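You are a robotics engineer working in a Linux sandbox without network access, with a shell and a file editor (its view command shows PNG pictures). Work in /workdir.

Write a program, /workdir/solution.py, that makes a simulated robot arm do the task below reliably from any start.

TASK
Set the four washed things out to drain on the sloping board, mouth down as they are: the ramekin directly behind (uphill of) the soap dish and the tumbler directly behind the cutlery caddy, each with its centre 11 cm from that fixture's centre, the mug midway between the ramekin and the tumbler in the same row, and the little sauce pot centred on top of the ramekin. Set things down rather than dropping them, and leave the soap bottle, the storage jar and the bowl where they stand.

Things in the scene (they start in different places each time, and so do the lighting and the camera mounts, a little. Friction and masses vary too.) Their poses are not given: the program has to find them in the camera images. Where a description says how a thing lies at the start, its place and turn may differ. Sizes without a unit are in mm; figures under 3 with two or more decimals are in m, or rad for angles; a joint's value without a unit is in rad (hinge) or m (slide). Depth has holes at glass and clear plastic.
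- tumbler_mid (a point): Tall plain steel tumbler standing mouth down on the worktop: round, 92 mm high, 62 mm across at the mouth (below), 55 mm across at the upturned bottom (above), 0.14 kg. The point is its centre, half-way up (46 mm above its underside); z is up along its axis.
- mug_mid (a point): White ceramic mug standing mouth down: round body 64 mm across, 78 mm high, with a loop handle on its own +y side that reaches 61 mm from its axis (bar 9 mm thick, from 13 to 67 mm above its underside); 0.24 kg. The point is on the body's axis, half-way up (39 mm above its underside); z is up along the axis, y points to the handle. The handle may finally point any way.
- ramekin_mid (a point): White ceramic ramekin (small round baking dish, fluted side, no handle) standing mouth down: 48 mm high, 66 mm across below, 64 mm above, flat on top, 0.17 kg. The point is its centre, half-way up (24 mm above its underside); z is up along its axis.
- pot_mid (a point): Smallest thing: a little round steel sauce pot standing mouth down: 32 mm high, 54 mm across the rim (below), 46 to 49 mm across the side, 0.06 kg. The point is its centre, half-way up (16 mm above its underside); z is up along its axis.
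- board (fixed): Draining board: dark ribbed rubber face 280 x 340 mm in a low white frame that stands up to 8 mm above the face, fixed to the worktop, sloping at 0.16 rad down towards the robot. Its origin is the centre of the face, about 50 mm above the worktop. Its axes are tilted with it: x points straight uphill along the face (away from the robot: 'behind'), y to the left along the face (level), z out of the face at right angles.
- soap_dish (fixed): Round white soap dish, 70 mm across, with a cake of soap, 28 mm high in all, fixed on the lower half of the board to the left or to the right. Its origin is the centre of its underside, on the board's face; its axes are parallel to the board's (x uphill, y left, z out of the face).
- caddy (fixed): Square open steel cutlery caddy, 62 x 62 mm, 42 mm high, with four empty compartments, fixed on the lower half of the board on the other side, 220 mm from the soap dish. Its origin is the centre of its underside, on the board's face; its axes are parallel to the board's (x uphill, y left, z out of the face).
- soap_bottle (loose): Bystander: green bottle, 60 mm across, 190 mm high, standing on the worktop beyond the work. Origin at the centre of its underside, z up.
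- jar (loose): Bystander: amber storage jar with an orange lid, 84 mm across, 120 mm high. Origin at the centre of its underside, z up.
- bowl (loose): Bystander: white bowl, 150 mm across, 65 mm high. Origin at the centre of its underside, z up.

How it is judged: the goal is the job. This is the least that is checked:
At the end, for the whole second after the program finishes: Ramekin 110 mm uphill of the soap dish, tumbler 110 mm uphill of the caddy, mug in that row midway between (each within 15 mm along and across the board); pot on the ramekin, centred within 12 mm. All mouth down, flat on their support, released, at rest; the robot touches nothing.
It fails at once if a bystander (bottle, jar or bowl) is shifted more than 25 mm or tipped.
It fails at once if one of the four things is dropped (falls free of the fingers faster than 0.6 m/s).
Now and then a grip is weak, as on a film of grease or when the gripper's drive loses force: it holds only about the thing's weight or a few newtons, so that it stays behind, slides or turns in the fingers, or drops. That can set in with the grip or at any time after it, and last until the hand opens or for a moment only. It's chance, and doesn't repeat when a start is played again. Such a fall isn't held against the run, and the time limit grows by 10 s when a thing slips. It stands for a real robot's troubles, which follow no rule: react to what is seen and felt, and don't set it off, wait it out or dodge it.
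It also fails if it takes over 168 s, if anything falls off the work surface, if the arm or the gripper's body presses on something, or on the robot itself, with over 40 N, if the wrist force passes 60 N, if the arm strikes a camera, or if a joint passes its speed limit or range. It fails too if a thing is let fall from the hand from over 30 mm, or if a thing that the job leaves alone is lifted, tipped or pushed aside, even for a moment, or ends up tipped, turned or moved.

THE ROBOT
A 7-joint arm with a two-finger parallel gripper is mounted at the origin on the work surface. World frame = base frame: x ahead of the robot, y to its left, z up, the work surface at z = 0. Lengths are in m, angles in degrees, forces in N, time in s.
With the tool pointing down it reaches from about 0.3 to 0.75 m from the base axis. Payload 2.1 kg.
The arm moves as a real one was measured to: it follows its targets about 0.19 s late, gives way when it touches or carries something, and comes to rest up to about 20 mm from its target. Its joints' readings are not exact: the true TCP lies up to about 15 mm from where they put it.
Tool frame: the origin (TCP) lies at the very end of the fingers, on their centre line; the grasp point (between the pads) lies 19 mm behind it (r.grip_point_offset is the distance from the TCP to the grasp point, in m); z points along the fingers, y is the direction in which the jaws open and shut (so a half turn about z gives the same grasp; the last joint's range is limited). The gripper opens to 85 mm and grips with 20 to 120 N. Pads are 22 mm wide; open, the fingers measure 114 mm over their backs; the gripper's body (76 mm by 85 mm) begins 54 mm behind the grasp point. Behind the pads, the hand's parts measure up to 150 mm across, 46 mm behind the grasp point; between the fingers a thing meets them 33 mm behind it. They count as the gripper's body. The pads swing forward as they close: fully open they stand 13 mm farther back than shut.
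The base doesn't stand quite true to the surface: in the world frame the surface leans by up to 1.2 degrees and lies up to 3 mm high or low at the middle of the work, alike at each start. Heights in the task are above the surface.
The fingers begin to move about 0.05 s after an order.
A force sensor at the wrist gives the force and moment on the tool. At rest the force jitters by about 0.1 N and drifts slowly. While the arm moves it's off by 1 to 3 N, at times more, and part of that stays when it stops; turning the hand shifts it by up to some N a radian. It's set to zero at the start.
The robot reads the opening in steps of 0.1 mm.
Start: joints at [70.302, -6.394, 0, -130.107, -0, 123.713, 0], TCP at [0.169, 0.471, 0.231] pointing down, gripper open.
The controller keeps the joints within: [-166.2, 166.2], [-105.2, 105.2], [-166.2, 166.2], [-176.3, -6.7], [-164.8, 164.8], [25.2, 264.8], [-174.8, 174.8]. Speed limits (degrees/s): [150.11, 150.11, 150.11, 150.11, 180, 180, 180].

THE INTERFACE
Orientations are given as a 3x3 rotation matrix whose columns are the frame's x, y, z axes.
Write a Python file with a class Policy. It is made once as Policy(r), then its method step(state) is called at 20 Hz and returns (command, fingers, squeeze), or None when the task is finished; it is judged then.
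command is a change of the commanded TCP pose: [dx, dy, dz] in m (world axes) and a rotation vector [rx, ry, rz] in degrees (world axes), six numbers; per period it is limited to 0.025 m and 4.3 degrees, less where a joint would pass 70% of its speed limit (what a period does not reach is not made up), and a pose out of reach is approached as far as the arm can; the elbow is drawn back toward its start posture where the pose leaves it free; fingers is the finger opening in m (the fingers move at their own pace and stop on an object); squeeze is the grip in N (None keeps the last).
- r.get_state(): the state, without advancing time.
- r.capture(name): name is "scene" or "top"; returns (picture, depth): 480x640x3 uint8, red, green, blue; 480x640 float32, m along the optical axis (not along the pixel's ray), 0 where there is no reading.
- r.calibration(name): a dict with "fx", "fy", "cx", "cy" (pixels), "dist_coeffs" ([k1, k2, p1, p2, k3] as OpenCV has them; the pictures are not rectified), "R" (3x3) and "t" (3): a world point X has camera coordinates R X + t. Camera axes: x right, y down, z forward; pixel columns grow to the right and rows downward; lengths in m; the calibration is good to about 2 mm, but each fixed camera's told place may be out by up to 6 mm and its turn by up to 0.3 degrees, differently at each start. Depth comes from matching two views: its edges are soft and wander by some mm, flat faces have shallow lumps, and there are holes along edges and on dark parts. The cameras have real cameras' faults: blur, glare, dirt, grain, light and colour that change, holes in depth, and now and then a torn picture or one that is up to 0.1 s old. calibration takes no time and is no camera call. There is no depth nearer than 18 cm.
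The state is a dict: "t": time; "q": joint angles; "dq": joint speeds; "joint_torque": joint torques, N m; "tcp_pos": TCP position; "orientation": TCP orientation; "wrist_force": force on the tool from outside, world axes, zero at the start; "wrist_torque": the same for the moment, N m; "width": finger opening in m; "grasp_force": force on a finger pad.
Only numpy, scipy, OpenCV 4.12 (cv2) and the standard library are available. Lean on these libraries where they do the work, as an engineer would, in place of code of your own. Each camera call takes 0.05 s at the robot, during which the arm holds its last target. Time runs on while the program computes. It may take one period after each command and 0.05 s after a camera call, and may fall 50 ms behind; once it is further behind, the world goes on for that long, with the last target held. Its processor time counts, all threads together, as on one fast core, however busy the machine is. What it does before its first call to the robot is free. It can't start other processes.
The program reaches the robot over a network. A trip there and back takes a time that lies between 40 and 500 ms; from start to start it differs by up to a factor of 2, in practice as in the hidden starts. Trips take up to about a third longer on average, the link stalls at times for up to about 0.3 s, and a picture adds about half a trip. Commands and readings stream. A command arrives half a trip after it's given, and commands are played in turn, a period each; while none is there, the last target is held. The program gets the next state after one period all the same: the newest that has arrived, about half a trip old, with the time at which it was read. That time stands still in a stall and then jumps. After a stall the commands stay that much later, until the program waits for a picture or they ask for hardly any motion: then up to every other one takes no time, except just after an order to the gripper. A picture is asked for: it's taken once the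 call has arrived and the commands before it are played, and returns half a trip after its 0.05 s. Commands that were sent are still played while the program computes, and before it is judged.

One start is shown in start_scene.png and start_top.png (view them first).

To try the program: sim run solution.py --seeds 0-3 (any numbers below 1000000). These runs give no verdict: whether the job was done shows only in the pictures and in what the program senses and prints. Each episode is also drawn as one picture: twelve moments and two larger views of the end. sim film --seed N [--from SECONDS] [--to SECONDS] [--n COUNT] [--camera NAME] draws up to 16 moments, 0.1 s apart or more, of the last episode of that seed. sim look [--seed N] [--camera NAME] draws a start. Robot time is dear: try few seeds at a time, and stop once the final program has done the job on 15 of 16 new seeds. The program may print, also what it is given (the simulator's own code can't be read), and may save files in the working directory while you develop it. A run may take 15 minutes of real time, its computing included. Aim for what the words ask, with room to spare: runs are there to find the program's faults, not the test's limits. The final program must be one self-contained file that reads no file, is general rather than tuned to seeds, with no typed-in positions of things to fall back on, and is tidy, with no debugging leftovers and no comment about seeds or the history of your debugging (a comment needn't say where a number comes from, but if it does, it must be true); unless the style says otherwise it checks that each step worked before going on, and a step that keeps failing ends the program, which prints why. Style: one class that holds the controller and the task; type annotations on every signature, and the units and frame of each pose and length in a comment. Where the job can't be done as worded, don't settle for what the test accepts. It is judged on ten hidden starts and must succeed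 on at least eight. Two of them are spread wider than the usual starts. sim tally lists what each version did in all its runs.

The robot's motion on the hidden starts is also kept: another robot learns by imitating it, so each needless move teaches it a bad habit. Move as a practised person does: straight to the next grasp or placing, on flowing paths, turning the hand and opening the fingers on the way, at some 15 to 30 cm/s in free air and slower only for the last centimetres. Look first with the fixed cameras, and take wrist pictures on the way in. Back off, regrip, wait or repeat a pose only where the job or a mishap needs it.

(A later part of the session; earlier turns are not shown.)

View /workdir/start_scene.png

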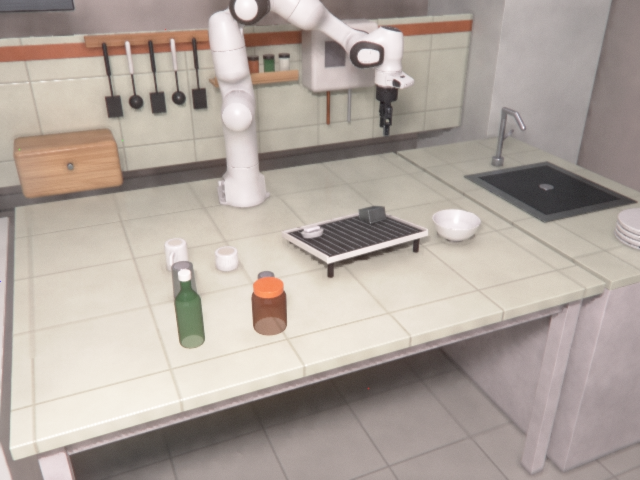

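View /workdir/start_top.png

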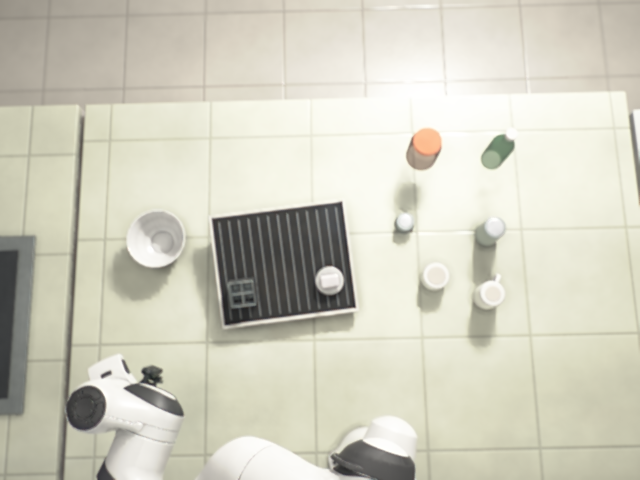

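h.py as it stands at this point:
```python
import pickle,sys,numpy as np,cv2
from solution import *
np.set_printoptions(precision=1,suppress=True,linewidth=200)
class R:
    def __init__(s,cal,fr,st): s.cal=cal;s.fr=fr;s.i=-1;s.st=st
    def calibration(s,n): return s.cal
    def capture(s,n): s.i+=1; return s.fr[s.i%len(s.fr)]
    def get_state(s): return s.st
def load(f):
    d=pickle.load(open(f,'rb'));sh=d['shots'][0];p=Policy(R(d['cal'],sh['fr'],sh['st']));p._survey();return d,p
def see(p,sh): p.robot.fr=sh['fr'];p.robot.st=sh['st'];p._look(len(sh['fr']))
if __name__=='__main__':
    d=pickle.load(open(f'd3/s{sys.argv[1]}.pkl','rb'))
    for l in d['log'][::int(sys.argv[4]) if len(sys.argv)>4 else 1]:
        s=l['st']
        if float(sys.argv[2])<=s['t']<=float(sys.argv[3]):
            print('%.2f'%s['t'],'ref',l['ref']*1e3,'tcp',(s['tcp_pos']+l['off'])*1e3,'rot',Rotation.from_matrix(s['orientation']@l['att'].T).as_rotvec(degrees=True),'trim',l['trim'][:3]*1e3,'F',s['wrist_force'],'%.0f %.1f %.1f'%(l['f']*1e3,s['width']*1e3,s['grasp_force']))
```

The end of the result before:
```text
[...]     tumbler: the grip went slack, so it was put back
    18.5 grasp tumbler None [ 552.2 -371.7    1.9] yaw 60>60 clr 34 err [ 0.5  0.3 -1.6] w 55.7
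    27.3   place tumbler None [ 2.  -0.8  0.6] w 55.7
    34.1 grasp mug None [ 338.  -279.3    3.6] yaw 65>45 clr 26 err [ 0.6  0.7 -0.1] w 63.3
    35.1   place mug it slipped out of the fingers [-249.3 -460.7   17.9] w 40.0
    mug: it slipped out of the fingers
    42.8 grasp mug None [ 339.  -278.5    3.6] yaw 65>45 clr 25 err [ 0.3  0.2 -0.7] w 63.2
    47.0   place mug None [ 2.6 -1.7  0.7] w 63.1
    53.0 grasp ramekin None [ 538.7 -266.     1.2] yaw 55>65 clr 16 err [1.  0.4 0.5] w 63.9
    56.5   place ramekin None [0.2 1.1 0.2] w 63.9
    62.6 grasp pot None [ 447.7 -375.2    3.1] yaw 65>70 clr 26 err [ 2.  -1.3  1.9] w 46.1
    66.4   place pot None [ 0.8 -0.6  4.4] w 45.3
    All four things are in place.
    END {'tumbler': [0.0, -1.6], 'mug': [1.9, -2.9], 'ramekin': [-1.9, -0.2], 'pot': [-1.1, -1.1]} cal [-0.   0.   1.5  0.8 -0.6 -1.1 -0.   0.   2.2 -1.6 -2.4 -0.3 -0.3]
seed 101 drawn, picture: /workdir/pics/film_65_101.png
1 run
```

```bash
cd /workdir; python3 h.py 111 35.6 38.4 2 | cut -c1-75,115-; python3 h.py 101 62.6 66.6 4 | cut -c1-75,115-; cat solution.py; awk 'length>120{print FILENAME": "FNR": "length}' solution.py
```

```bash
cd /workdir; sed -n 170,560p solution.py
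```

```text
35.66 ref [ 421.2 -221.2   51. ] tcp [ 419.1 -220.7   73.7] rot [-0.7  0.2 0.3] 85 85.0 0.0
35.76 ref [ 421.2 -221.2   48.3] tcp [ 419.4 -220.8   67.7] rot [-0.7  0.2 0.9] 85 85.0 0.0
35.86 ref [ 421.2 -221.2   47.1] tcp [ 419.6 -220.9   61.9] rot [-0.7  0.2 0.6] 85 85.0 0.0
35.96 ref [ 421.2 -221.2   46.8] tcp [ 419.9 -221.    56.4] rot [-0.7  0.1 0.3] 85 85.0 0.0
36.06 ref [ 421.2 -221.2   46.8] tcp [ 420.1 -221.1   51.7] rot [-0.7  0.1 0.2] 81 85.0 0.0
36.16 ref [ 421.2 -221.2   46.8] tcp [ 420.3 -221.1   48.3] rot [-0.7  0.  0.3] 73 85.0 0.0
36.25 ref [ 421.2 -221.2   46.8] tcp [ 420.4 -221.2   46.7] rot [-0.7  0.  0.3] 65 85.0 0.0
36.36 ref [ 421.2 -221.2   46.8] tcp [ 420.7 -221.1   46.3] rot [-0.7 -0.  0.4] 38 78.7 0.0
36.46 ref [ 421.2 -221.2   46.8] tcp [ 420.8 -220.8   46.3] rot [-0.7 -0.1 0.5] 38 70.7 0.0
36.56 ref [ 421.2 -221.2   46.8] tcp [ 421.6 -221.1   46.6] rot [-0.7 -0.2   38.5] 38 63.0 29.9
36.66 ref [ 421.2 -221.2   47.1] tcp [ 422.5 -221.    47.8] rot [-0.8 -0.3 2.2] 38 62.6 47.0
36.75 ref [ 421.2 -221.2   49.2] tcp [ 422.1 -220.2   47.1] rot [-0.7 -0.2 1.1] 38 62.6 47.6
36.86 ref [ 421.2 -221.2   55. ] tcp [ 422.2 -219.9   47. ] rot [-0.7 -0.2 0.9] 38 62.6 47.3
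36.96 ref [ 421.3 -221.2   65.2] tcp [ 422.3 -219.8   47. ] rot [-0.7 -0.3 1.5] 38 62.6 47.4
37.06 ref [ 421.3 -221.1   79.1] tcp [ 422.5 -219.8   47.1] rot [-0.7 -0.3 1.8] 38 62.6 47.2
37.16 ref [ 421.4 -221.    94.8] tcp [ 422.9 -219.7   47.9] rot [-0.7 -0.4 2.7] 38 62.6 47.1
37.26 ref [ 421.6 -220.6  110.8] tcp [ 423.8 -219.6   51.8] rot [-0.6 -0.5 3.3] 38 62.6 47.1
37.35 ref [ 422.1 -219.4  126.8] tcp [ 425.3 -219.9   59.8] rot [-0.6 -0.5 3.9] 38 62.6 47.1
37.46 ref [ 423.1 -216.8  142.9] tcp [ 427.8 -220.9   74.5] rot [-0.6 -0.6 6 -3.5] 38 62.6 47.1
37.56 ref [ 424.7 -212.3  159.1] tcp [ 429.7 -221.7   91.5] rot [-0.7 -0.5 3 -2.2] 38 62.6 47.1
37.65 ref [ 426.9 -206.3  175.3] tcp [ 430.5 -221.9  108. ] rot [-0.7 -0.4 5 -2.5] 38 62.6 47.1
37.76 ref [ 429.6 -198.8  191.1] tcp [ 430.6 -220.9  127.1] rot [-0.7 -0.2 4 -1.6] 38 62.6 47.1
37.86 ref [ 433.3 -188.6  205. ] tcp [ 430.7 -218.   144.1] rot [-0.7  0.2 6 -2.2] 38 62.6 47.1
37.96 ref [ 438.5 -174.2  215. ] tcp [ 431.4 -212.9  160.5] rot [-0.7  0.6 4 -2.8] 38 62.6 47.1
38.06 ref [ 445.5 -154.9  220.5] tcp [ 432.6 -206.6  176.8] rot [-0.8  1.2 6 -0.9] 38 62.6 47.1
38.16 ref [ 453.9 -131.7  222.5] tcp [ 434.  -200.2  192.7] rot [-0.9  1.9 4 -2.2] 38 62.6 47.1
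38.26 ref [ 463.  -106.6  222.8] tcp [ 436.  -192.1  207.1] rot [-1.   2.5 7 -1.6] 38 62.6 47.1
38.36 ref [472.1 -81.2 222.8] tcp [ 439.8 -179.2  218.2] rot [-1.   2.9 -3.1. ] 38 62.6 47.1
62.73 ref [ 447.8 -375.1   13.6] tcp [ 449.8 -376.6   13. ] rot [-1.1  0.  5 -0.7] 21 46.1 41.2
62.92 ref [ 449.9 -368.1   26.9] tcp [ 449.8 -376.6   12.9] rot [-1.1  0.2 6 -0.6] 21 46.1 41.2
63.12 ref [ 458.7 -337.8   44.6] tcp [ 449.6 -376.5   13. ] rot [-1.1  0.7 6 -0.9] 21 46.1 41.2
63.33 ref [ 472.3 -290.5   58.2] tcp [ 451.3 -373.6   19.8] rot [-1.   1.6 6 -1.1] 21 46.1 41.2
63.52 ref [ 486.4 -241.4   71.1] tcp [ 459.3 -354.2   37.6] rot [-0.9  1.8 5 -0.1] 21 46.1 41.3
63.73 ref [ 500.5 -192.3   83.9] tcp [ 472.4 -309.    54.3] rot [-0.7  2.  6  0.6] 21 46.1 41.3
63.92 ref [ 514.6 -143.2   96.8] tcp [ 487.7 -254.9   67. ] rot [-0.5  2.  0.8] 21 46.1 41.3
64.12 ref [528.7 -94.1 109.6] tcp [ 501.2 -204.7   79.3] rot [-0.5  1.9 -0.0.3] 21 46.1 41.3
64.33 ref [542.8 -45.  122.4] tcp [ 515.2 -155.9   92.7] rot [-0.5  1.7 -0.2. ] 21 45.3 48.1
64.53 ref [557.    4.4 134.4] tcp [ 530.  -106.1  106.3] rot [-0.4  1.5 -0.1.5] 21 45.3 46.7
64.72 ref [571.4  54.5 142.3] tcp [542.7 -56.4 119. ] rot [-0.4  1.3 -0.4] ] 21 45.3 46.7
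64.92 ref [583.3  94.6 143.3] tcp [555.9  -7.2 131.7] rot [-0.4  1.1 -0.4] ] 21 45.3 46.7
65.12 ref [588.7 109.1 135.9] tcp [567.7  41.9 142.8] rot [-0.4  0.4 -0.1] ] 21 45.3 46.7
65.33 ref [590.5 109.9 125.7] tcp [579.4  87.1 146.7] rot [-0.4 -0.5  0.3] ] 21 45.3 46.7
65.53 ref [591.5 109.9 119. ] tcp [584.7 110.4 140. ] rot [-0.4 -0.6  0.6] ] 21 45.3 46.7
65.72 ref [592.2 109.9 114.4] tcp [587.6 111.5 128. ] rot [-0.4 -0.6  0.6] ] 21 45.3 46.7
65.92 ref [592.8 109.9 110.1] tcp [589.5 108.6 118.8] rot [-0.4 -0.5  0.4] ] 21 45.3 46.7
66.12 ref [593.5 109.9 105.7] tcp [591.3 109.  116.9] rot [-0.4 -0.8  0.4] ] 21 45.3 47.3
66.33 ref [591.8 109.9 117. ] tcp [592.5 109.6 117. ] rot [-0.5 -1.   0.5] ] 21 45.3 47.4
66.53 ref [591.8 109.9 117. ] tcp [593.1 109.8 117.1] rot [-0.7 -1.1  0.6] ] 85 45.3 47.4
"""Set four washed things out to drain, mouth down, on the sloping board.

Units: m, rad, N and s, unless a comment says otherwise.
Frames:
  world  the base frame as the top camera sees it; all planning is done in it
  arm    the base frame as the joint readings give it; commands are sent in it
  tool   origin at the TCP, z along the fingers, y along the jaws' travel
  board  origin at the centre of the face, x uphill, y left, z out of the face
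A disc (x, y, radius, z) stands for an upright cylinder: z is the top of an
obstacle (world frame), or the underside of a part of the hand above the TCP.
"""
from __future__ import annotations

from functools import partial
from typing import Any, Callable, Generator

import cv2
import numpy as np
from scipy import ndimage
from scipy.spatial import ConvexHull
from scipy.spatial.transform import Rotation

Array = np.ndarray
Record = dict[str, Any]
Action = tuple[Array, float, float]  # pose change (m and degrees, arm), opening (m), squeeze (N)
Waypoint = tuple[Array, Rotation, float]  # TCP (m, world), tool axes (world), speed towards it (m/s)
Steps = Generator[Action, None, Any]

PERIOD = 0.05  # s
UP = np.array([0.0, 0.0, 1.0])

# Lengths (m) in each thing's own frame: its height, its radius at the mouth and at the top, its width
# in the jaws, the gripping TCP's height above its mouth, and how far from its goal it may stand; mass in kg.
THINGS = {
    "tumbler": dict(height=0.092, mouth=0.031, top=0.027, width=0.056, grip=0.054, slack=0.011, mass=0.14),
    "mug": dict(height=0.078, mouth=0.032, top=0.031, width=0.063, grip=0.038, slack=0.011, mass=0.24),
    "ramekin": dict(height=0.048, mouth=0.033, top=0.032, width=0.064, grip=0.010, slack=0.011, mass=0.17),
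    "pot": dict(height=0.032, mouth=0.027, top=0.023, width=0.046, grip=0.008, slack=0.009, mass=0.06),
}
HANDLE_REACH = 0.061  # m from the mug's axis
BOARD_HALF = np.array([0.140, 0.170])  # m, board x and y
BOARD_SLOPE = 0.16  # rad
FIXTURE_SPACING = 0.220  # m, board y
ROW_OFFSET = 0.110  # m, board x

# The dark oval cap on top of the wrist is the marker that ties arm to camera.
CAP_CENTRE = np.array([-0.0015, 0.0029, -0.3518])  # of its rim; m from the TCP, wrist link axes
CAP_BULGE = 0.004  # m from its rim to its top
CAP_RADII = (0.0305, 0.0335)  # m, along and across the wrist link

# Modified Denavit-Hartenberg table: a (m), d (m), alpha (quarter turns).
LINKS = [(0, 0.333, 0), (0, 0, -1), (0, 0.316, 1), (0.0825, 0, 1), (-0.0825, 0.384, -1), (0, 0, 1), (0.088, 0.2804, 1)]
LAST_JOINT_RANGE = 2.6  # rad either way, well inside its limits
ELBOW_PULL = 0.03  # share of joint 3's angle that the robot takes back each period
# The arm's springs and friction, fitted to its recorded motion.
JOINT_STIFFNESS = np.array([89.5, 63.1, 111.4, 50.3, 74.6, 58.1, 21.4])  # N m/rad
TOOL_STIFFNESS = np.repeat([235.0, 8.0], 3)  # N/m and N m/rad
JOINT_FRICTION = np.array([0.68, 1.04, 0.56, 0.78, 1.63, 1.58, 0.48])  # N m
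JOINT_BIAS = np.array([0.04, 0.75, 0.70, -0.62, 0.31, 0.03, -0.05])  # N m
JOINT_DRAG = np.array([-1.2, 2.2, 0.2, 2.6, -2.6, -2.2, 0.0])  # N m s/rad beyond the lag that all joints share
# Calibration errors: seven joint readings (rad), the camera's place (m) and its turn (rad, world axes).
ERROR_MEAN = np.r_[-0.0004, 0.0047, 0.0067, -0.0016, 0.0216, -0.0032, 0.0, np.zeros(6)]
ERROR_SPREAD = np.r_[[0.0025] * 7, [0.0035] * 3, [0.0025] * 3]

# Discs (m) of the open hand, in the frame that is the tool's with y and z reversed.
HAND = np.array([
    [0.0, 0.048, 0.013, 0.005], [0.0, -0.048, 0.013, 0.005],  # fingers
    [0.0, 0.057, 0.021, 0.042], [0.0, -0.057, 0.021, 0.042],  # knuckles
    [0.0, 0.0, 0.045, 0.065],  # body
    [0.042, -0.042, 0.038, 0.150],  # lug on the flange
])
OPEN = 0.085  # m
SQUEEZE = 40.0  # N
TRAVEL_SPEED, LIFT_SPEED, NEAR_SPEED, TOUCH_SPEED = 0.27, 0.16, 0.06, 0.022  # m/s
TURN_SPEED = 1.0  # rad/s
TRIM_RATE = 0.9  # 1/s
HEADROOM = 0.030  # m kept above whatever the hand passes over
TOUCH_FORCE, FIRM_FORCE = 3.0, 6.0  # N that mean contact: where it is expected, and where it is not
BUMP_FORCE = np.array([20.0, 20.0, 12.0])  # N, world axes; turning the hand disturbs x and y
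MAX_TRIES = 5  # for each thing


class Policy:
    """Perception, motion control and the task's sequence."""

    def __init__(self, r: Any) -> None:
        self.robot = r
        self.camera = cal = r.calibration("top")
        self.intrinsics = np.array([[cal["fx"], 0, cal["cx"]], [0, cal["fy"], cal["cy"]], [0, 0, 1]])
        self.eye = (-cal["R"].T @ cal["t"]).astype(np.float32)  # m, world
        self.rays = self._pixel_rays()
        self.picture = self.cloud = np.empty(0)

        self.worktop: Record = {}  # origin (m, world) and axes
        self.board: Record = {}  # origin (m, world) and axes
        self.fixtures: tuple[Array, ...] = ()  # soap dish and caddy; m, world
        self.bystanders = np.empty((0, 4))  # discs; m, world
        self.things: dict[str, Record] = {}  # where each thing was last seen or set down
        self.unconfirmed: set[str] = set()  # things not seen since they were last handled

        self.state: Record = r.get_state()
        self.readings: list[Record] = []  # the last 1.5 s of states
        self.errors, self.covariance = ERROR_MEAN, np.diag(ERROR_SPREAD ** 2)
        self.errors_in_use = ERROR_MEAN  # follows the estimate smoothly
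        self.joints = np.radians(self.state["q"])  # rad, for the wanted pose
        self.offset = np.zeros(6)  # of the TCP's pose; m and rad, world minus arm
        self.position = self.state["tcp_pos"].copy()  # wanted TCP; m, world
        self.attitude = Rotation.from_matrix(self.state["orientation"])  # wanted tool axes, world
        self.trail: list[tuple[Array, Rotation]] = []  # recent wanted poses; m, world
        self.sent = (self.position, self.attitude)  # commanded pose; m, arm
        self.trim = np.zeros(6)  # added to the wanted pose against what the model misses; m and rad, arm
        self.rubbing = np.zeros(7)  # each joint's friction, from -1 to 1
        self.load = 0.0  # N, weight of the thing carried
        self.load_in_use = 0.0  # follows it smoothly
        self.fingers = OPEN  # m
        self.steps = self._run()

    def step(self, state: Record) -> Action | None:
        """One control period: the next command, or None when the task is over."""
        self.state = state
        if not self.readings or state["t"] > self.readings[-1]["t"]:
            self.readings = self.readings[-29:] + [state]
        try:
            return next(self.steps, None)
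        except RuntimeError as failure:
            print(f"Stopped: {failure}")
            return None

    # ------------------------------------------------------------ camera

    def _pixels(self, points: Array) -> Array:
        """Top-camera pixels (..., 2) of points (..., 3; m, world)."""
        cal = self.camera
        pixels = cv2.projectPoints(points.reshape(-1, 3).astype(float), cv2.Rodrigues(cal["R"])[0], cal["t"],
                                   self.intrinsics, cal["dist_coeffs"])[0]
        return pixels.reshape(*points.shape[:-1], 2).astype(np.float32)

    def _pixel_rays(self) -> Array:
        """Each pixel's ray (480, 640, 3; world axes) per metre of depth."""
        grid = np.dstack(np.meshgrid(np.arange(640.0), np.arange(480.0)))
        flat = cv2.undistortPoints(grid.reshape(-1, 1, 2), self.intrinsics, self.camera["dist_coeffs"])
        rays = np.dstack([flat.reshape(480, 640, 2), np.ones((480, 640))])
        return (rays @ self.camera["R"]).astype(np.float32)

    def _look(self, frames: int = 1) -> None:
        """Refresh the picture and the point cloud (m, world; NaN at holes) from the top camera."""
        shots = [self.robot.capture("top") for _ in range(frames)]
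        self.state = self.robot.get_state()
        picture = np.sort([shot[0] for shot in shots], axis=0)[frames // 2] if frames > 1 else shots[0][0]
        self.picture = cv2.GaussianBlur(picture.astype(np.float32), (0, 0), 0.7)
        depths = np.array([shot[1] for shot in shots])
        weight = cv2.blur((depths > 0).sum(axis=0, dtype=np.float32), (3, 3))
        depth = cv2.blur(depths.sum(axis=0), (3, 3)) / np.where(weight > 0.2, weight, np.nan)
        self.cloud = self.eye + self.rays * depth[..., None]

    def _match(self, outline: Array, outward: Array, axes: Array, reach: float,
               polarity: int | Array, pull: float = 0.0) -> tuple[Array, float]:
        """Slide an outline (m, world) up to `reach` (m) along two axes onto the picture's edges.

        Polarity is +1 for a dark shape, -1 for a bright one and 0 for either.
        `pull` is the quality that a shift by the whole reach costs.
        Returns the shift (m, world) and the quality of the match (0 to 1).
        """
        steps = np.arange(-reach, reach + 1e-6, 0.00075)
        shifts = np.dstack(np.meshgrid(steps, steps)).reshape(-1, 2) @ axes[:, :2].T
        centre = outline.mean(axis=0)
        slides = (self._pixels(centre + shifts) - self._pixels(centre))[:, None]
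        outer, inner = (cv2.remap(self.picture, self._pixels(outline + side * outward) + slides,
                                  None, cv2.INTER_LINEAR) for side in (0.002, -0.002))
        contrast = cv2.cvtColor(outer - inner, cv2.COLOR_RGB2GRAY)
        contrast = np.where(polarity == 0, np.abs(contrast), contrast * polarity)
        score = (contrast / (np.abs(contrast) + 20.0)).mean(axis=1) - pull * (shifts ** 2).sum(axis=1) / reach ** 2
        return shifts[score.argmax()], float(score.max())

    @staticmethod
    def _ring(axes: Array, count: int = 48) -> Array:
        """Unit vectors (count, 3) round the z axis of a frame."""
        angles = np.linspace(0.0, 2 * np.pi, count, endpoint=False)
        return np.c_[np.cos(angles), np.sin(angles)] @ axes[:, :2].T

    @staticmethod
    def _frame(normal: Array, yaw: float) -> Array:
        """Axes (3x3, world) turned by `yaw` and then tipped so that z lies along `normal`."""
        axis = np.cross(UP, normal)
        tip = Rotation.from_rotvec(axis / np.sinc(np.arccos(min(normal[2], 1.0)) / np.pi))
        return (tip * Rotation.from_euler("z", yaw)).as_matrix()

    @staticmethod
    def _blobs(mask: Array, thinnest: int) -> list[Array]:
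        """Masks of the connected regions at least `thinnest` pixels across, largest first."""
        kernel = cv2.getStructuringElement(cv2.MORPH_ELLIPSE, (thinnest, thinnest))
        opened = cv2.morphologyEx(mask.astype(np.uint8), cv2.MORPH_OPEN, kernel)
< truncated lines 241-678 >
...: Array) -> Array:
        """How the calibration errors shift and turn (6x13) the hand at `point` (m, world) as the camera sees it."""
        camera = np.eye(6)
        camera[:3, 3:] = np.cross(np.eye(3), point - self.eye).T
        return np.c_[jacobian, camera]

    def _tcp(self) -> Array:
        """The measured TCP (m, world)."""
        return self.state["tcp_pos"] + self.offset[:3]

    def _heading_for(self) -> tuple[Array, Rotation]:
        """The pose (m, world) at which the lagging arm would come to rest, from its present speed."""
        old, new = self.readings[-3:][0], self.readings[-1]
        ahead = 0.14 / max(new["t"] - old["t"], 2 * PERIOD)
        swing = Rotation.from_matrix(new["orientation"] @ old["orientation"].T).as_rotvec()
        return (new["tcp_pos"] + self.offset[:3] + ahead * (new["tcp_pos"] - old["tcp_pos"]),
                Rotation.from_rotvec(self.offset[3:] + ahead * swing) * Rotation.from_matrix(new["orientation"]))

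    def _push(self) -> Array:
        """The sudden part of the force on the tool (N, world axes), free of the sensor's slow drift."""
        forces = [reading["wrist_force"] for reading in self.readings]
        return np.median(forces[-3:], axis=0) - np.median(forces[:20], axis=0)

    def _trim_stray(self) -> None:
        """While the hand hovers or descends, integrate its distance from the wanted path."""
        points = np.array([point for point, _ in self.trail[:-3]])
        if self.readings[-1] is not self.state or len(points) < 10 or np.linalg.norm((points[-1] - points[0])[:2]) > 0.008:
            return
        position, attitude = self._heading_for()
        dense = np.linspace(points[:-1], points[1:], 8).reshape(-1, 3)
        stray = dense[np.linalg.norm(dense - position, axis=1).argmin()] - position
        error = np.r_[stray, (self.trail[-7][1] * attitude.inv()).as_rotvec()]
        limit = np.repeat([0.02, 0.06], 3)  # m and rad
        self.trim = np.clip(self.trim + TRIM_RATE * PERIOD * error.clip(-limit / 3, limit / 3), -limit, limit)

    def _command(self, trim: bool = True) -> Action:
        """This period's action towards the wanted pose, with the joints' friction, sag and lag allowed for."""
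        self.trail = self.trail[-13:] + [(self.position, self.attitude)]
        if trim:
            self._trim_stray()
        tcp, tool, jacobian = self._kinematics(self.joints)
        self.errors_in_use = self.errors_in_use + 0.25 * (self.errors - self.errors_in_use)
        self.offset = self._error_effect(tcp, jacobian) @ self.errors_in_use
        shift = self.trim - self.offset
        position, attitude = self.position + shift[:3], Rotation.from_rotvec(shift[3:]) * self.attitude

        pull = -ELBOW_PULL * self.joints * np.eye(7)[2]
        twist = np.r_[position - tcp, (attitude * tool.inv()).as_rotvec()]
        advance = pull + np.linalg.pinv(jacobian, rcond=0.02) @ (twist - jacobian @ pull)
        self.joints = self.joints + advance
        self.rubbing = np.clip(self.rubbing + np.clip(advance / 0.002, -0.4, 0.4), -1.0, 1.0)
        torque = 0.9 * JOINT_FRICTION * self.rubbing - JOINT_BIAS + JOINT_DRAG * advance / PERIOD
        self.load_in_use += np.clip(self.load - self.load_in_use, -0.6, 0.3)
        torque += self.load_in_use * jacobian[2]
        lead = jacobian @ np.linalg.solve(np.diag(JOINT_STIFFNESS) + jacobian.T * TOOL_STIFFNESS @ jacobian, torque)

        move = position + lead[:3] - self.sent[0]
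        turn = (Rotation.from_rotvec(lead[3:]) * attitude * self.sent[1].inv()).as_rotvec()
        move *= 0.02 / max(np.linalg.norm(move), 0.02)
        turn *= 0.07 / max(np.linalg.norm(turn), 0.07)
        self.sent = (self.sent[0] + move, Rotation.from_rotvec(turn) * self.sent[1])
        return np.r_[move, np.degrees(turn)], self.fingers, SQUEEZE

    def _follow(self, waypoints: list[Waypoint], watch: Callable[[], str | None] | None = None) -> Steps:
        """Flow through waypoints, rounding their corners, until `watch` names an event; returns that."""
        times, poses = [0.0], [np.r_[self.position, 0.0, 0.0, 0.0]]
        first = self.attitude
        for point, attitude, speed in waypoints:
            poses.append(np.r_[point, (attitude * first.inv()).as_rotvec()])
            leg = poses[-1] - poses[-2]
            times.append(times[-1] + max(np.linalg.norm(leg[:3]) / speed, np.linalg.norm(leg[3:]) / TURN_SPEED, 1e-6))
        window = np.hanning(15)[1:-1]
        ticks = np.arange(-5 * PERIOD, times[-1] + 7 * PERIOD, PERIOD)
        path = np.array([np.interp(ticks, times, column) for column in np.transpose(poses)]).T
        for pose in ndimage.convolve1d(path, window / window.sum(), axis=0, mode="nearest"):
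            self.position, self.attitude = pose[:3], Rotation.from_rotvec(pose[3:]) * first
            yield self._command()
            if watch and (event := watch()):
                return event
        return None

    def _bumped(self) -> str | None:
        """The event of running into something."""
        return "bump" if np.linalg.norm(self._push() / BUMP_FORCE) > 1.0 else None

    def _hold(self, seconds: float, until: Callable[[], bool] | None = None, trim: bool = False) -> Steps:
        """Keep the wanted pose for a time, or `until` a condition is met; returns whether it was."""
        for _ in range(round(seconds / PERIOD)):
            if until and until():
                return True
            yield self._command(trim)
        return False

    def _ease_off(self) -> Steps:
        """Take back the part of a descent that the arm, stopped by a contact, has not made."""
        axis = self.attitude.as_matrix()[:, 2]
        excess = max((self.position - self._tcp()) @ axis, 0.0) * axis
        for share in (0.4, 0.3, 0.2, 0.1):
            self.position = self.position - share * excess
            yield self._command(trim=False)

    def _recoil(self) -> Steps:
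        """After a bump, go back to where the hand was a moment before, and a little higher."""
        before = self.readings[-8:][0]["tcp_pos"] + self.offset[:3]
        self.position = self._tcp()
        yield from self._follow([(before + HEADROOM * UP, self.attitude, LIFT_SPEED)])
        yield from self._hold(1.0)

    def _travel(self, end: Array, attitude: Rotation) -> Steps:
        """Draw the empty hand off whatever stands between its fingers and take it to `end` (m, world)."""
        for headroom in (HEADROOM, 3 * HEADROOM):
            back, start = -self.attitude.as_matrix()[:, 2], self.position
            for name, thing in self.things.items():
                to_top = thing["base"] + THINGS[name]["height"] * thing["axes"][:, 2] - start
                if np.linalg.norm(np.cross(to_top, back)) < 0.05:
                    start = start + max(to_top @ back + 0.015, 0.0) * back
            waypoints = [(start, self.attitude, LIFT_SPEED)] + self._route(start, end, attitude, None, headroom)
            if not (yield from self._follow(waypoints, self._bumped)):
                return
            yield from self._recoil()
        raise RuntimeError("the empty hand keeps running into something")

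    # ------------------------------------------------------------ the task

    def _gripping(self, name: str) -> bool:
        """Whether the pads press firmly on something as wide as this thing."""
        return self.state["grasp_force"] > 0.75 * SQUEEZE and abs(self.state["width"] - THINGS[name]["width"]) < 0.006

    def _blocked(self) -> str | None:
        """The event of the open fingers landing on something."""
        return "touch" if self._push()[2] > FIRM_FORCE else self._bumped()

    def _arrived(self) -> bool:
        """Whether the arm is about to rest at the wanted place."""
        return bool(np.linalg.norm(self._heading_for()[0] - self.position) < 0.005)

    def _feel(self, name: str, start: Array | None, target: Array, normal: Array) -> str | None:
        """What befalls a thing while the TCP takes it from `start` to `target` (m, world), if anything."""
        if self.state["width"] < THINGS[name]["width"] - 0.010:
            return "lost"
        slack = all(reading["grasp_force"] < 0.7 * SQUEEZE for reading in self.readings[-2:])
        if slack and start is not None and np.linalg.norm((self.position - start)[:2]) < 0.01:
            return "weak"
        gap = self._tcp() - target
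        needed = TOUCH_FORCE if gap @ normal < 0.005 else FIRM_FORCE
        if np.linalg.norm(np.cross(gap, normal)) < 0.012 and self._push() @ normal > needed:
            return "touch"
        return self._bumped()

    def _grasp(self, job: Record) -> Steps:
        """Come down round a thing and close on it; returns what went wrong, if anything."""
        name = job["name"]
        thing, width = self.things[name], THINGS[name]["width"]
        target = thing["base"] + THINGS[name]["grip"] * thing["axes"][:, 2]  # TCP; m, world
        if (yield from self._follow([(target, job["pick"], NEAR_SPEED)], self._blocked)):
            yield from self._ease_off()
            return "the fingers met something on the way down"
        yield from self._hold(1.0, self._arrived, trim=True)
        while self.fingers > width:
            self.fingers -= 0.004
            yield self._command()
        self.fingers = width - 0.025
        return None if (yield from self._hold(1.2, partial(self._gripping, name))) else "the fingers got no firm grip"

    def _set_down(self, name: str, way: list[Waypoint], target: Array, normal: Array, start: Array | None) -> Steps:
        """Follow a way, then sink along `normal` past the TCP's `target` (m, world); returns the event felt."""
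        attitude = way[-1][1]
        way = way + [(target - 0.025 * normal, attitude, TOUCH_SPEED)]
        event = yield from self._follow(way, partial(self._feel, name, start, target, normal))
        if event == "touch":
            yield from self._ease_off()
        return event

    def _deliver(self, job: Record) -> Steps:
        """Carry the held thing to its goal and lower it until it touches; returns what went wrong, if anything."""
        name, attitude = job["name"], job["place"]
        thing, normal, start = self.things[name], self.board["axes"][:, 2], self.position
        up = thing["axes"][:, 2]
        grip = up @ (self._tcp() - thing["base"])  # m of TCP above the mouth
        aside = job["pick"].as_matrix()[:, 0] @ (self._tcp() - thing["base"])  # m, tool x: not centred by the jaws
        target = self._goal(name) + grip * normal + aside * attitude.as_matrix()[:, 0]  # TCP; m, world
        self.load = 9.81 * THINGS[name]["mass"]
        for headroom in (HEADROOM, 2 * HEADROOM):
            way = self._route(self.position + 0.025 * up, target + (headroom + 0.005) * normal, attitude, name, headroom)
            way.append((target + 0.010 * normal, attitude, NEAR_SPEED))
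            event = yield from self._set_down(name, way, target, normal, start)
            if event != "bump":
                break
            yield from self._recoil()
        else:
            raise RuntimeError(f"the {name} keeps running into something")
        if event == "weak":
            lifted = min((self.position - start) @ up, 0.005)
            yield from self._set_down(name, [(start + lifted * up, job["pick"], NEAR_SPEED)], start, up, None)
            return "the grip went slack, so it was put back"
        if event == "lost":
            self._note_loss(name)
            return "it slipped out of the fingers"
        handle = None if thing["handle"] is None else (attitude * job["pick"].inv()).apply(thing["handle"])
        self.things[name] = dict(base=self._goal(name), axes=self.board["axes"], handle=handle)
        level = event == "touch" and abs((self._tcp() - target) @ normal) < 0.008
        return None if level else "it did not touch down at the expected height"

    def _note_loss(self, name: str) -> None:
        """Expect a lost thing below the hand, and doubt whatever it may have struck."""
        tcp = self._tcp()
        surface = self.board if self._on_board(tcp, 0.0) else self.worktop
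        normal = surface["axes"][:, 2]
        below = tcp - (tcp - surface["origin"]) @ normal / normal[2] * UP  # m, world
        self.things[name] = dict(self.things[name], base=below, axes=surface["axes"])
        self.unconfirmed |= {other for other, thing in self.things.items() if np.linalg.norm(thing["base"] - below) < 0.12}

    def _opened(self, width: float) -> bool:
        """Whether the fingers have let go of something `width` (m) wide."""
        return self.state["width"] > min(width + 0.002, OPEN - 0.002)

    def _release(self) -> Steps:
        """Open the fingers and see that they do."""
        self.fingers, self.load = OPEN, 0.0
        if not (yield from self._hold(3.0, partial(self._opened, self.state["width"]))):
            raise RuntimeError("the fingers do not open")

    def _inspect(self) -> Steps:
        """Move the arm out of the camera's way and find the things not seen since they were handled."""
        for berth in (0.05, 0.25):
            place = self._lookout(np.array([self.things[name]["base"] for name in self.unconfirmed]), berth)
            bearing = np.arctan2(place[1], place[0])
            yaw = np.clip(self._yaw(self.attitude), bearing - LAST_JOINT_RANGE, bearing + LAST_JOINT_RANGE)
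            yield from self._travel(place, self._tool(UP, yaw))
            yield from self._hold(0.2)
            self._review()
            if not self.unconfirmed:
                return
        raise RuntimeError(f"cannot see the {' or the '.join(sorted(self.unconfirmed))} standing mouth down")

    def _run(self) -> Steps:
        """Move each thing in turn; the picture taken above the next one checks the one before."""
        self._survey()
        tries = dict.fromkeys(THINGS, 0)
        while (job := self._next_job()) or self.unconfirmed:
            if not job:
                yield from self._inspect()
                continue
            name, thing = job["name"], self.things[job["name"]]
            tries[name] += 1
            if tries[name] > MAX_TRIES:
                raise RuntimeError(f"the {name} is still not in place after {MAX_TRIES} tries")
            yield from self._travel(thing["base"] + (THINGS[name]["height"] + 0.022) * thing["axes"][:, 2], job["pick"])
            yield from self._hold(0.2)
            self._review()
            if self._missing():
                yield from self._inspect()
            elif name != "pot" or self._in_place("ramekin"):
                self.unconfirmed.add(name)
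                mishap = (yield from self._grasp(job)) or (yield from self._deliver(job))
                yield from self._release()
                if mishap:
                    print(f"{name}: {mishap}")
                    yield from self._inspect()
        print("All four things are in place.")
solution.py: 656: 123
solution.py: 813: 121
solution.py: 840: 123
```

```text
        contrast = cv2.cvtColor(outer - inner, cv2.COLOR_RGB2GRAY)
        contrast = np.where(polarity == 0, np.abs(contrast), contrast * polarity)
        score = (contrast / (np.abs(contrast) + 20.0)).mean(axis=1) - pull * (shifts ** 2).sum(axis=1) / reach ** 2
        return shifts[score.argmax()], float(score.max())

    @staticmethod
    def _ring(axes: Array, count: int = 48) -> Array:
        """Unit vectors (count, 3) round the z axis of a frame."""
        angles = np.linspace(0.0, 2 * np.pi, count, endpoint=False)
        return np.c_[np.cos(angles), np.sin(angles)] @ axes[:, :2].T

    @staticmethod
    def _frame(normal: Array, yaw: float) -> Array:
        """Axes (3x3, world) turned by `yaw` and then tipped so that z lies along `normal`."""
        axis = np.cross(UP, normal)
        tip = Rotation.from_rotvec(axis / np.sinc(np.arccos(min(normal[2], 1.0)) / np.pi))
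        return (tip * Rotation.from_euler("z", yaw)).as_matrix()

    @staticmethod
    def _blobs(mask: Array, thinnest: int) -> list[Array]:
        """Masks of the connected regions at least `thinnest` pixels across, largest first."""
        kernel = cv2.getStructuringElement(cv2.MORPH_ELLIPSE, (thinnest, thinnest))
        opened = cv2.morphologyEx(mask.astype(np.uint8), cv2.MORPH_OPEN, kernel)
        _, labels, stats, _ = cv2.connectedComponentsWithStats(opened)
        return [labels == k + 1 for k in np.argsort(-stats[1:, cv2.CC_STAT_AREA])]

    def _heights(self, surface: Record) -> Array:
        """Each pixel's height (m) above a surface; NaN outside the arm's working area."""
        x, y = self.cloud[..., 0], self.cloud[..., 1]
        normal = surface["axes"][:, 2].astype(np.float32)
        heights = self.cloud @ normal - np.float32(surface["origin"] @ normal)
        return np.where((x > 0.18) & (x < 0.92) & (np.abs(y) < 0.68), heights, np.nan)

    def _on_board(self, points: Array, margin: float) -> Array:
        """Whether points (m, world) lie over the board's face, widened by `margin` (m)."""
        local = (points - self.board["origin"]) @ self.board["axes"][:, :2]
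        return (np.abs(local) < BOARD_HALF + margin).all(axis=-1)

    def _hidden(self, base: Array) -> bool:
        """Whether the arm covers part of a thing standing at `base` (m, world)."""
        column, row = np.rint(self._pixels(base + 0.05 * UP)).astype(int).clip(22, [617, 457])
        return bool((self.cloud[row - 22:row + 23, column - 22:column + 23, 2] > 0.22).sum() > 5)

    # ------------------------------------------------------------ the scene

    def _find_worktop(self) -> Record:
        """The worktop's plane: a point (m, world) and axes with z up."""
        level = np.abs(self._heights(dict(origin=np.zeros(3), axes=np.eye(3)))) < 0.03
        points = self.cloud[level & (self.cloud[..., 0] < 0.8)][::5].astype(float)
        design = np.c_[points[:, :2], np.ones(len(points))]
        keep = np.ones(len(points), bool)
        for _ in range(4):
            plane = np.linalg.lstsq(design[keep], points[keep, 2], rcond=None)[0]
            keep = np.abs(design @ plane - points[:, 2]) < 0.007
        normal = np.r_[-plane[:2], 1.0]
        return dict(origin=plane[2] * UP, axes=self._frame(normal / np.linalg.norm(normal), 0.0))

    def _find_board(self) -> Record | None:
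        """The board's frame (m, world): roughly from depth, then from the dark face's edges."""
        heights = self._heights(self.worktop)
        slabs = self._blobs(cv2.medianBlur(((heights > 0.015) & (heights < 0.11)).astype(np.uint8), 5)
                            | (np.isnan(self.cloud[..., 0]) & self._enclosed(heights > 0.015)), 41)
        if not slabs:
            return None
        points = self.cloud[slabs[0] & np.isfinite(heights)]
        centre, size, angle = cv2.minAreaRect(np.ascontiguousarray(points[:, :2]))
        rough_yaw = np.radians((angle + (90 if size[0] > size[1] else 0) + 90) % 180 - 90)
        along = np.linspace(-0.9, 0.9, 14)
        sides = np.repeat([[1, 0], [-1, 0], [0, 1], [0, -1]], len(along), axis=0)
        edge = (sides + sides[:, ::-1] * np.tile(along, 4)[:, None]) * (BOARD_HALF - 0.002)
        best, best_score = None, 0.3
        for yaw in rough_yaw + np.radians(np.arange(-3.2, 3.3, 0.4)):
            axes = self.worktop["axes"] @ Rotation.from_euler("ZY", [yaw, -BOARD_SLOPE]).as_matrix()
            origin = np.r_[centre, 0.0]
            local = (points[::4] - points.mean(axis=0)) @ axes
            bare = points[::4][(np.abs(local[:, 0]) < 0.11) & (np.abs(local[:, 1]) < 0.06)]
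            origin[2] = np.median((bare - origin) @ axes[:, 2]) / axes[2, 2]
            shift, score = self._match(origin + edge @ axes[:, :2].T + 0.005 * axes[:, 2],
                                       sides @ axes[:, :2].T, axes, 0.012, +1)
            if score > best_score:
                best, best_score = dict(origin=origin + shift, axes=axes), score
        return best

    @staticmethod
    def _enclosed(mask: Array) -> Array:
        """A mask with its gaps closed and its holes filled."""
        return ndimage.binary_fill_holes(cv2.morphologyEx(mask.astype(np.uint8), cv2.MORPH_CLOSE, np.ones((5, 5))))

    def _find_fixtures(self) -> tuple[Array, Array] | None:
        """Centres of the undersides (m, world) of the soap dish and of the caddy."""
        origin, axes = self.board["origin"], self.board["axes"]
        heights = self._heights(self.board)
        raised = (heights > 0.010) & (heights < 0.05)
        raised[raised] = self._on_board(self.cloud[raised], -0.015)
        blobs = self._blobs(self._enclosed(raised), 9)[:2]
        if len(blobs) < 2:
            return None
        blobs.sort(key=lambda blob: -np.median(self.picture[blob]))
        dish, caddy = ((self.cloud[blob & raised].mean(axis=0) - origin) @ axes * [1, 1, 0] for blob in blobs)
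        ring = self._ring(axes)
        shift, score = self._match(origin + axes @ (dish + 0.012 * UP) + 0.035 * ring, ring, axes, 0.015, -1)
        dish += shift @ axes
        opposite = dish - [0.0, np.sign(dish[1]) * FIXTURE_SPACING, 0.0]
        if score < 0.25 or np.linalg.norm(opposite - caddy) > 0.015:
            return None
        return origin + axes @ dish, origin + axes @ opposite

    def _find_thing(self, name: str, surface: Record, raised: float = 0.0) -> list[Record]:
        """Everything that looks like this thing standing mouth down `raised` (m) above a surface.

        Each has the centre of its mouth `base` (m, world), its `axes` and its `handle` direction.
        """
        shape, axes = THINGS[name], surface["axes"]
        normal, level = axes[:, 2], raised + shape["height"]
        heights = self._heights(surface)
        found = []
        for blob in self._blobs(np.abs(heights - level) < 0.009, 9):
            if abs(np.median(heights[blob]) - level + 0.0013) > 0.007:
                continue
            # Soft depth edges eat into the far side of a top, so its rays are followed a little lower.
            rays = self.rays[blob]
            drop = (surface["origin"] - self.eye) @ normal + level - 0.012
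            top = self.eye + rays * (drop / (rays @ normal))[:, None]
            base = top.mean(axis=0) - (shape["height"] - 0.012) * normal
            radii = 2 * np.sqrt(np.linalg.eigvalsh(np.cov((top @ axes[:, :2]).T))) + 0.0035
            if abs(radii.mean() - shape["top"]) > 0.0075 or np.ptp(radii) > 0.014:
                continue
            if self._on_board(base, 0.01) != (surface is self.board) or self._hidden(base):
                continue
            if min(np.linalg.norm(base - fixture) for fixture in self.fixtures) < 0.04:
                continue
            base = self._fit_outline(name, base, axes)
            handle = self._find_handle(base, axes, heights) if name == "mug" else None
            found.append(dict(base=base, axes=axes, handle=handle))
        return found

    def _fit_outline(self, name: str, base: Array, axes: Array) -> Array:
        """Centre of a thing's mouth (m, world), moved from the rough `base` (m, world) to fit the picture."""
        shape, ring, normal = THINGS[name], self._ring(axes), axes[:, 2]
        top, mouth = shape["top"] * ring + (shape["height"] - 0.003) * normal, shape["mouth"] * ring
        shoulder = (shape["top"] - 0.004) * ring + (shape["height"] - 0.001) * normal
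        near = ring @ (self.eye - base) > 0
        whole = np.ones_like(near)
        # Each edge is a circle, the part of it to use, and its polarity.
        if not self._on_board(base, 0.0):
            steel = name in ("tumbler", "pot")
            edges = [(top, ~near, 0), (shoulder if steel else top, near, -1), (mouth, near, int(steel))]
        elif (base - self.board["origin"]) @ normal < 0.02:  # bright on the dark rubber
            edges = [(top, whole, -1), (mouth, near, -1)]
        else:  # a dark side between its own bright top and the white ramekin
            edges = [(shoulder, whole, -1), (0.96 * mouth + 0.003 * normal, whole, +1)]
        outline = np.vstack([circle[part] for circle, part, _ in edges])
        outward = np.vstack([ring[part] for _, part, _ in edges])
        polarity = np.concatenate([np.full(part.sum(), sign) for _, part, sign in edges])
        return base + self._match(base + outline, outward, axes, 0.009, polarity, pull=0.08)[0]

    def _find_handle(self, base: Array, axes: Array, heights: Array) -> Array:
        """Unit vector (world) from the axis of the mug at `base` (m, world) to its handle."""
        ring = self._ring(axes, 120)
        probes = base + 0.06 * axes[:, 2] + np.array([0.044, 0.049, 0.054])[:, None, None] * ring
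        seen = cv2.remap(np.nan_to_num(heights, nan=0.03), self._pixels(probes), None, cv2.INTER_LINEAR)
        return ring[ndimage.gaussian_filter1d(seen.clip(0.0, 0.06).mean(axis=0), 2, mode="wrap").argmax()]

    def _find_bystanders(self) -> Array:
        """Discs (m, world) round all else that stands on the worktop."""
        heights = self._heights(self.worktop)
        other = (heights > 0.02) & (heights < 0.22) & ~self._on_board(self.cloud, 0.035)
        other &= ~ndimage.maximum_filter(self.cloud[..., 2] > 0.22, 15)
        for thing in self.things.values():
            other[other] = np.linalg.norm((self.cloud[other] - thing["base"])[:, :2], axis=1) > 0.07
        discs = []
        for blob in self._blobs(other, 5):
            top = np.percentile(heights[blob], 90)
            points = self.cloud[blob & (heights > top - 0.02)]
            centre, radius = cv2.minEnclosingCircle(np.ascontiguousarray(points[:, :2]))
            # Glass gives no depth, so a bottle's body is assumed under any narrow top.
            discs += [[*centre, radius + 0.004, points[:, 2].max()], [*centre, 0.033, points[:, 2].max() - 0.04]]
        return np.reshape(discs, (-1, 4))

    def _find_cap(self, told: Array, link: Array) -> Array | None:
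        """Centre (m, world) of the wrist's cap, which the joint readings put at `told` (m, arm)."""
        ring = self._ring(np.eye(3))
        shift, score = self._match(told + (ring * [*CAP_RADII, 0.0]) @ link.T, ring @ link.T, link, 0.024, +1)
        column, row = np.rint(self._pixels(told + shift)).astype(int)
        higher = (told - self.cloud[row - 8:row + 9, column - 8:column + 9]) @ link[:, 2] - CAP_BULGE
        higher = higher[np.abs(higher) < 0.025]
        if score < 0.4 or len(higher) < 20:
            return None
        sight = self.eye - told
        return told + shift - sight * np.median(higher) / (sight @ link[:, 2])

    # ------------------------------------------------------------ keeping track

    def _survey(self) -> None:
        """Find the whole scene before the arm moves."""
        for _ in range(3):
            self._look(3)
            missing = self._read_scene()
            if missing is None:
                self.errors_in_use = self.errors
                self.offset = self._error_effect(self.position, self._kinematics(self.joints)[2]) @ self.errors
                self.position = self.position + self.offset[:3]
                self.attitude = Rotation.from_rotvec(self.offset[3:]) * self.attitude
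                return
        raise RuntimeError(f"cannot find the {missing}")

    def _read_scene(self) -> str | None:
        """Take everything from the present picture; returns what could not be found, if anything."""
        self.worktop = self._find_worktop()
        self.board = self._find_board()
        if not self.board:
            return "draining board"
        self.fixtures = self._find_fixtures()
        if not self.fixtures:
            return "soap dish and the caddy"
        for name in THINGS:
            found = self._find_thing(name, self.worktop)
            if not found:
                return name
            self.things[name] = found[0]
        self.bystanders = self._find_bystanders()
        self._calibrate()
        return None

    def _calibrate(self) -> bool:
        """Kalman update of the calibration errors from the wrist's cap; returns whether it was seen."""
        joints, tcp = np.radians(self.state["q"]), self.state["tcp_pos"]
        link = self.state["orientation"] @ Rotation.from_euler("z", -joints[6]).as_matrix()
        told = tcp + link @ CAP_CENTRE
        seen = self._find_cap(told, link)
        if seen is None:
            return False
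        jacobian = self._kinematics(joints)[2]
        jacobian[:3] += np.cross(jacobian[3:].T, told - tcp).T
        effect = self._error_effect(told, jacobian)[:3]
        sight = (seen - self.eye) / np.linalg.norm(seen - self.eye)
        smear = 0.3 * jacobian[:3] @ np.radians(self.state["dq"])  # m; picture and readings differ in age
        noise = 0.0008 ** 2 * np.eye(3) + 0.0015 ** 2 * np.outer(sight, sight) + np.outer(smear, smear)
        surprise = seen - told - effect @ self.errors
        weight = np.linalg.inv(effect @ self.covariance @ effect.T + noise)
        if surprise @ weight @ surprise > 40.0:
            return False
        gain = self.covariance @ effect.T @ weight
        self.errors = self.errors + gain @ surprise
        self.covariance = self.covariance - gain @ effect @ self.covariance
        return True

    def _taken(self, base: Array, name: str) -> bool:
        """Whether what stands at `base` (m, world) is more likely another thing than the named one."""
        gaps = {other: np.linalg.norm(thing["base"] - base) for other, thing in self.things.items()}
        return bool(min(gaps.values()) < min(0.04, gaps[name] - 0.005))

    def _sightings(self) -> dict[str, Record]:
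        """Each thing that can be made out in the present picture."""
        seen = {}
        for name, last in self.things.items():
            if self._hidden(last["base"]) and name not in self.unconfirmed:
                continue
            found = [new for new in self._find_thing(name, self.worktop) + self._find_thing(name, self.board)
                     if not self._taken(new["base"], name)]
            if name == "pot":
                found += [new for new in self._find_thing(name, self.board, THINGS["ramekin"]["height"])
                          if self._on_ramekin(new["base"])]
            if found:
                seen[name] = min(found, key=lambda new: np.linalg.norm(new["base"] - last["base"]))
        return seen

    def _missing(self) -> set[str]:
        """The handled things that were not found although the arm does not hide their places."""
        return {name for name in self.unconfirmed if not self._hidden(self.things[name]["base"])}

    def _review(self) -> None:
        """Update the calibration and every thing in view; one picture's surprises are checked with three more."""
        for frames in (1, 3):
            self._look(frames)
            seen = self._sightings()
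            moved = {name for name, new in seen.items() if np.linalg.norm(new["base"] - self.things[name]["base"])
                     > (0.007 if name in self.unconfirmed else 0.004)}
            if self._calibrate() and not moved and self._missing() <= set(seen):
                break
        self.things.update({name: new for name, new in seen.items() if name in moved | self.unconfirmed})
        self.unconfirmed -= set(seen)
        ramekin = self.things["ramekin"]
        if "pot" in seen and self._on_ramekin(seen["pot"]["base"]):
            ramekin["base"] = self._fit_outline("ramekin", ramekin["base"], ramekin["axes"])
            self.unconfirmed.discard("ramekin")

    def _on_ramekin(self, base: Array) -> bool:
        """Whether a mouth centred at `base` (m, world) rests on the ramekin."""
        ramekin = self.things["ramekin"]
        top = ramekin["base"] + THINGS["ramekin"]["height"] * ramekin["axes"][:, 2]
        return bool(np.linalg.norm(base - top) < 0.03)

    def _goal(self, name: str) -> Array:
        """Where the centre of a thing's mouth belongs (m, world)."""
        axes = self.board["axes"]
        if name == "pot":
            below = self.things["ramekin"]["base"] if self._in_place("ramekin") else self._goal("ramekin")
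            return below + THINGS["ramekin"]["height"] * axes[:, 2]
        dish, caddy = self.fixtures
        return {"ramekin": dish, "tumbler": caddy, "mug": (dish + caddy) / 2}[name] + ROW_OFFSET * axes[:, 0]

    def _in_place(self, name: str) -> bool:
        """Whether a thing stands at its goal, as far as is known."""
        return bool(np.linalg.norm(self.things[name]["base"] - self._goal(name)) < THINGS[name]["slack"])

    # ------------------------------------------------------------ planning

    @staticmethod
    def _discs(name: str, base: Array, normal: Array, handle: Array | None) -> list[list[float]]:
        """Discs (m, world) of a thing whose mouth is centred at `base` (m, world)."""
        top = base + THINGS[name]["height"] * normal
        discs = [[*top[:2], THINGS[name]["mouth"], top[2]]]
        if handle is not None:
            bar = base + (HANDLE_REACH - 0.010) * handle + 0.067 * normal
            discs.append([*bar[:2], 0.010, bar[2]])
        return discs

    def _obstacles(self, but: str | None) -> Array:
        """Discs (m, world) of the fixtures, the bystanders and all things `but` one."""
        discs = list(self.bystanders)
        for fixture, radius, height in zip(self.fixtures, (0.035, 0.044), (0.028, 0.042)):
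            top = fixture + height * self.board["axes"][:, 2]
            discs.append([*top[:2], radius, top[2]])
        for name, thing in self.things.items():
            if name != but:
                discs += self._discs(name, thing["base"], thing["axes"][:, 2], thing["handle"])
        return np.array(discs)

    def _board_discs(self) -> Array:
        """Discs (m, world) that cover the board and its frame."""
        grid = np.dstack(np.meshgrid(*(np.linspace(-half, half, 12) for half in BOARD_HALF))).reshape(-1, 2)
        points = self.board["origin"] + grid @ self.board["axes"][:, :2].T
        return np.c_[points[:, :2], np.full(len(points), 0.016), points[:, 2] + 0.006]

    @staticmethod
    def _gaps(parts: Array, yaws: Array, places: Array, obstacles: Array) -> Array:
        """Sideways gaps (m; pose, part, obstacle) of the hand's parts at `places` (m, obstacles' frame)."""
        centres = (places[:, :2] @ [1, 1j])[:, None] + np.exp(1j * yaws)[:, None] * (parts[:, :2] @ [1, 1j])
        return np.abs(centres[..., None] - obstacles[:, :2] @ [1, 1j]) - parts[:, 2, None] - obstacles[:, 2]

    def _clearance(self, parts: Array, yaws: Array, tcp: Array, normal: Array, obstacles: Array) -> Array:
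        """For each yaw, the least gap (m) round the hand when it comes down along `normal` to `tcp` (m, world)."""
        local = obstacles.copy()
        local[:, [0, 1, 3]] = (obstacles[:, [0, 1, 3]] - tcp) @ self._frame(normal, 0.0)
        gaps = self._gaps(parts, yaws, np.zeros((1, 2)), local)
        return np.maximum(gaps, 2 * (parts[:, 3, None] - local[:, 3])).min(axis=(1, 2))

    def _tool(self, normal: Array, yaw: float) -> Rotation:
        """Tool axes (world) with the fingers pointing against `normal`."""
        return Rotation.from_matrix(self._frame(normal, yaw) * [1, -1, -1])

    @staticmethod
    def _yaw(attitude: Rotation) -> float:
        """Heading of the tool's x axis (rad, world)."""
        x, y, _ = attitude.as_matrix()[:, 0]
        return float(np.arctan2(y, x))

    def _plan(self, name: str) -> Record:
        """Hand attitudes for taking and placing a thing: clear of its neighbours, with little turning."""
        thing, grip = self.things[name], THINGS[name]["grip"]
        goal, up, slope = self._goal(name), thing["axes"][:, 2], self.board["axes"][:, 2]
        yaws = np.radians(np.arange(-175.0, 176.0, 5.0))
        obstacles = self._obstacles(name)
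        around = obstacles if self._on_board(thing["base"], 0.01) else np.r_[obstacles, self._board_discs()]
        at_pick = self._clearance(HAND, yaws, thing["base"] + grip * up, up, around)[:, None]
        at_goal = self._clearance(HAND, yaws, goal + grip * slope, slope, obstacles)[None, :]
        first_turn = yaws[:, None] - self._yaw(self.attitude)
        second_turn = yaws[None, :] - yaws[:, None]
        cost = sum(turn ** 2 + 1e3 * (np.abs(turn) > 2.8) for turn in (first_turn, second_turn))
        for place, yaw in ((thing["base"], yaws[:, None]), (goal, yaws[None, :])):
            last_joint = np.arctan2(place[1], place[0]) - yaw
            cost = cost + 0.05 * last_joint ** 2 + 1e3 * (np.abs(last_joint) > LAST_JOINT_RANGE)
        if thing["handle"] is not None:
            heading = np.arctan2(thing["handle"][1], thing["handle"][0])
            cost = cost + 60 * np.maximum(np.abs(np.sin(yaws[:, None] - heading)) - 0.35, 0) ** 2
            cost = cost + 1e3 * (np.abs(np.sin(yaws[:, None] - heading)) > 0.7)
            row = [self._discs(other, self._goal(other), slope, None)[0] for other in ("ramekin", "tumbler")]
            bar = np.array([[HANDLE_REACH - 0.010, 0.0, 0.010, 0.0]])
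            beside = self._clearance(bar, (heading + second_turn).ravel(), goal, slope, np.r_[obstacles, row])
            at_goal = np.minimum(at_goal, beside.reshape(cost.shape))
        cost = cost + sum((np.maximum(0.026 - gap, 0) / 0.008) ** 2 for gap in (at_pick, at_goal))
        best = np.unravel_index(cost.argmin(), cost.shape)
        return dict(name=name, pick=self._tool(up, yaws[best[0]]), place=self._tool(slope, yaws[best[1]]),
                    clearance=np.minimum(at_pick, at_goal)[best])

    def _next_job(self) -> Record | None:
        """The plan for the next thing: far end of the row first, so that nothing is carried over it."""
        waiting = [name for name in THINGS if not self._in_place(name)]
        if not waiting:
            return None
```

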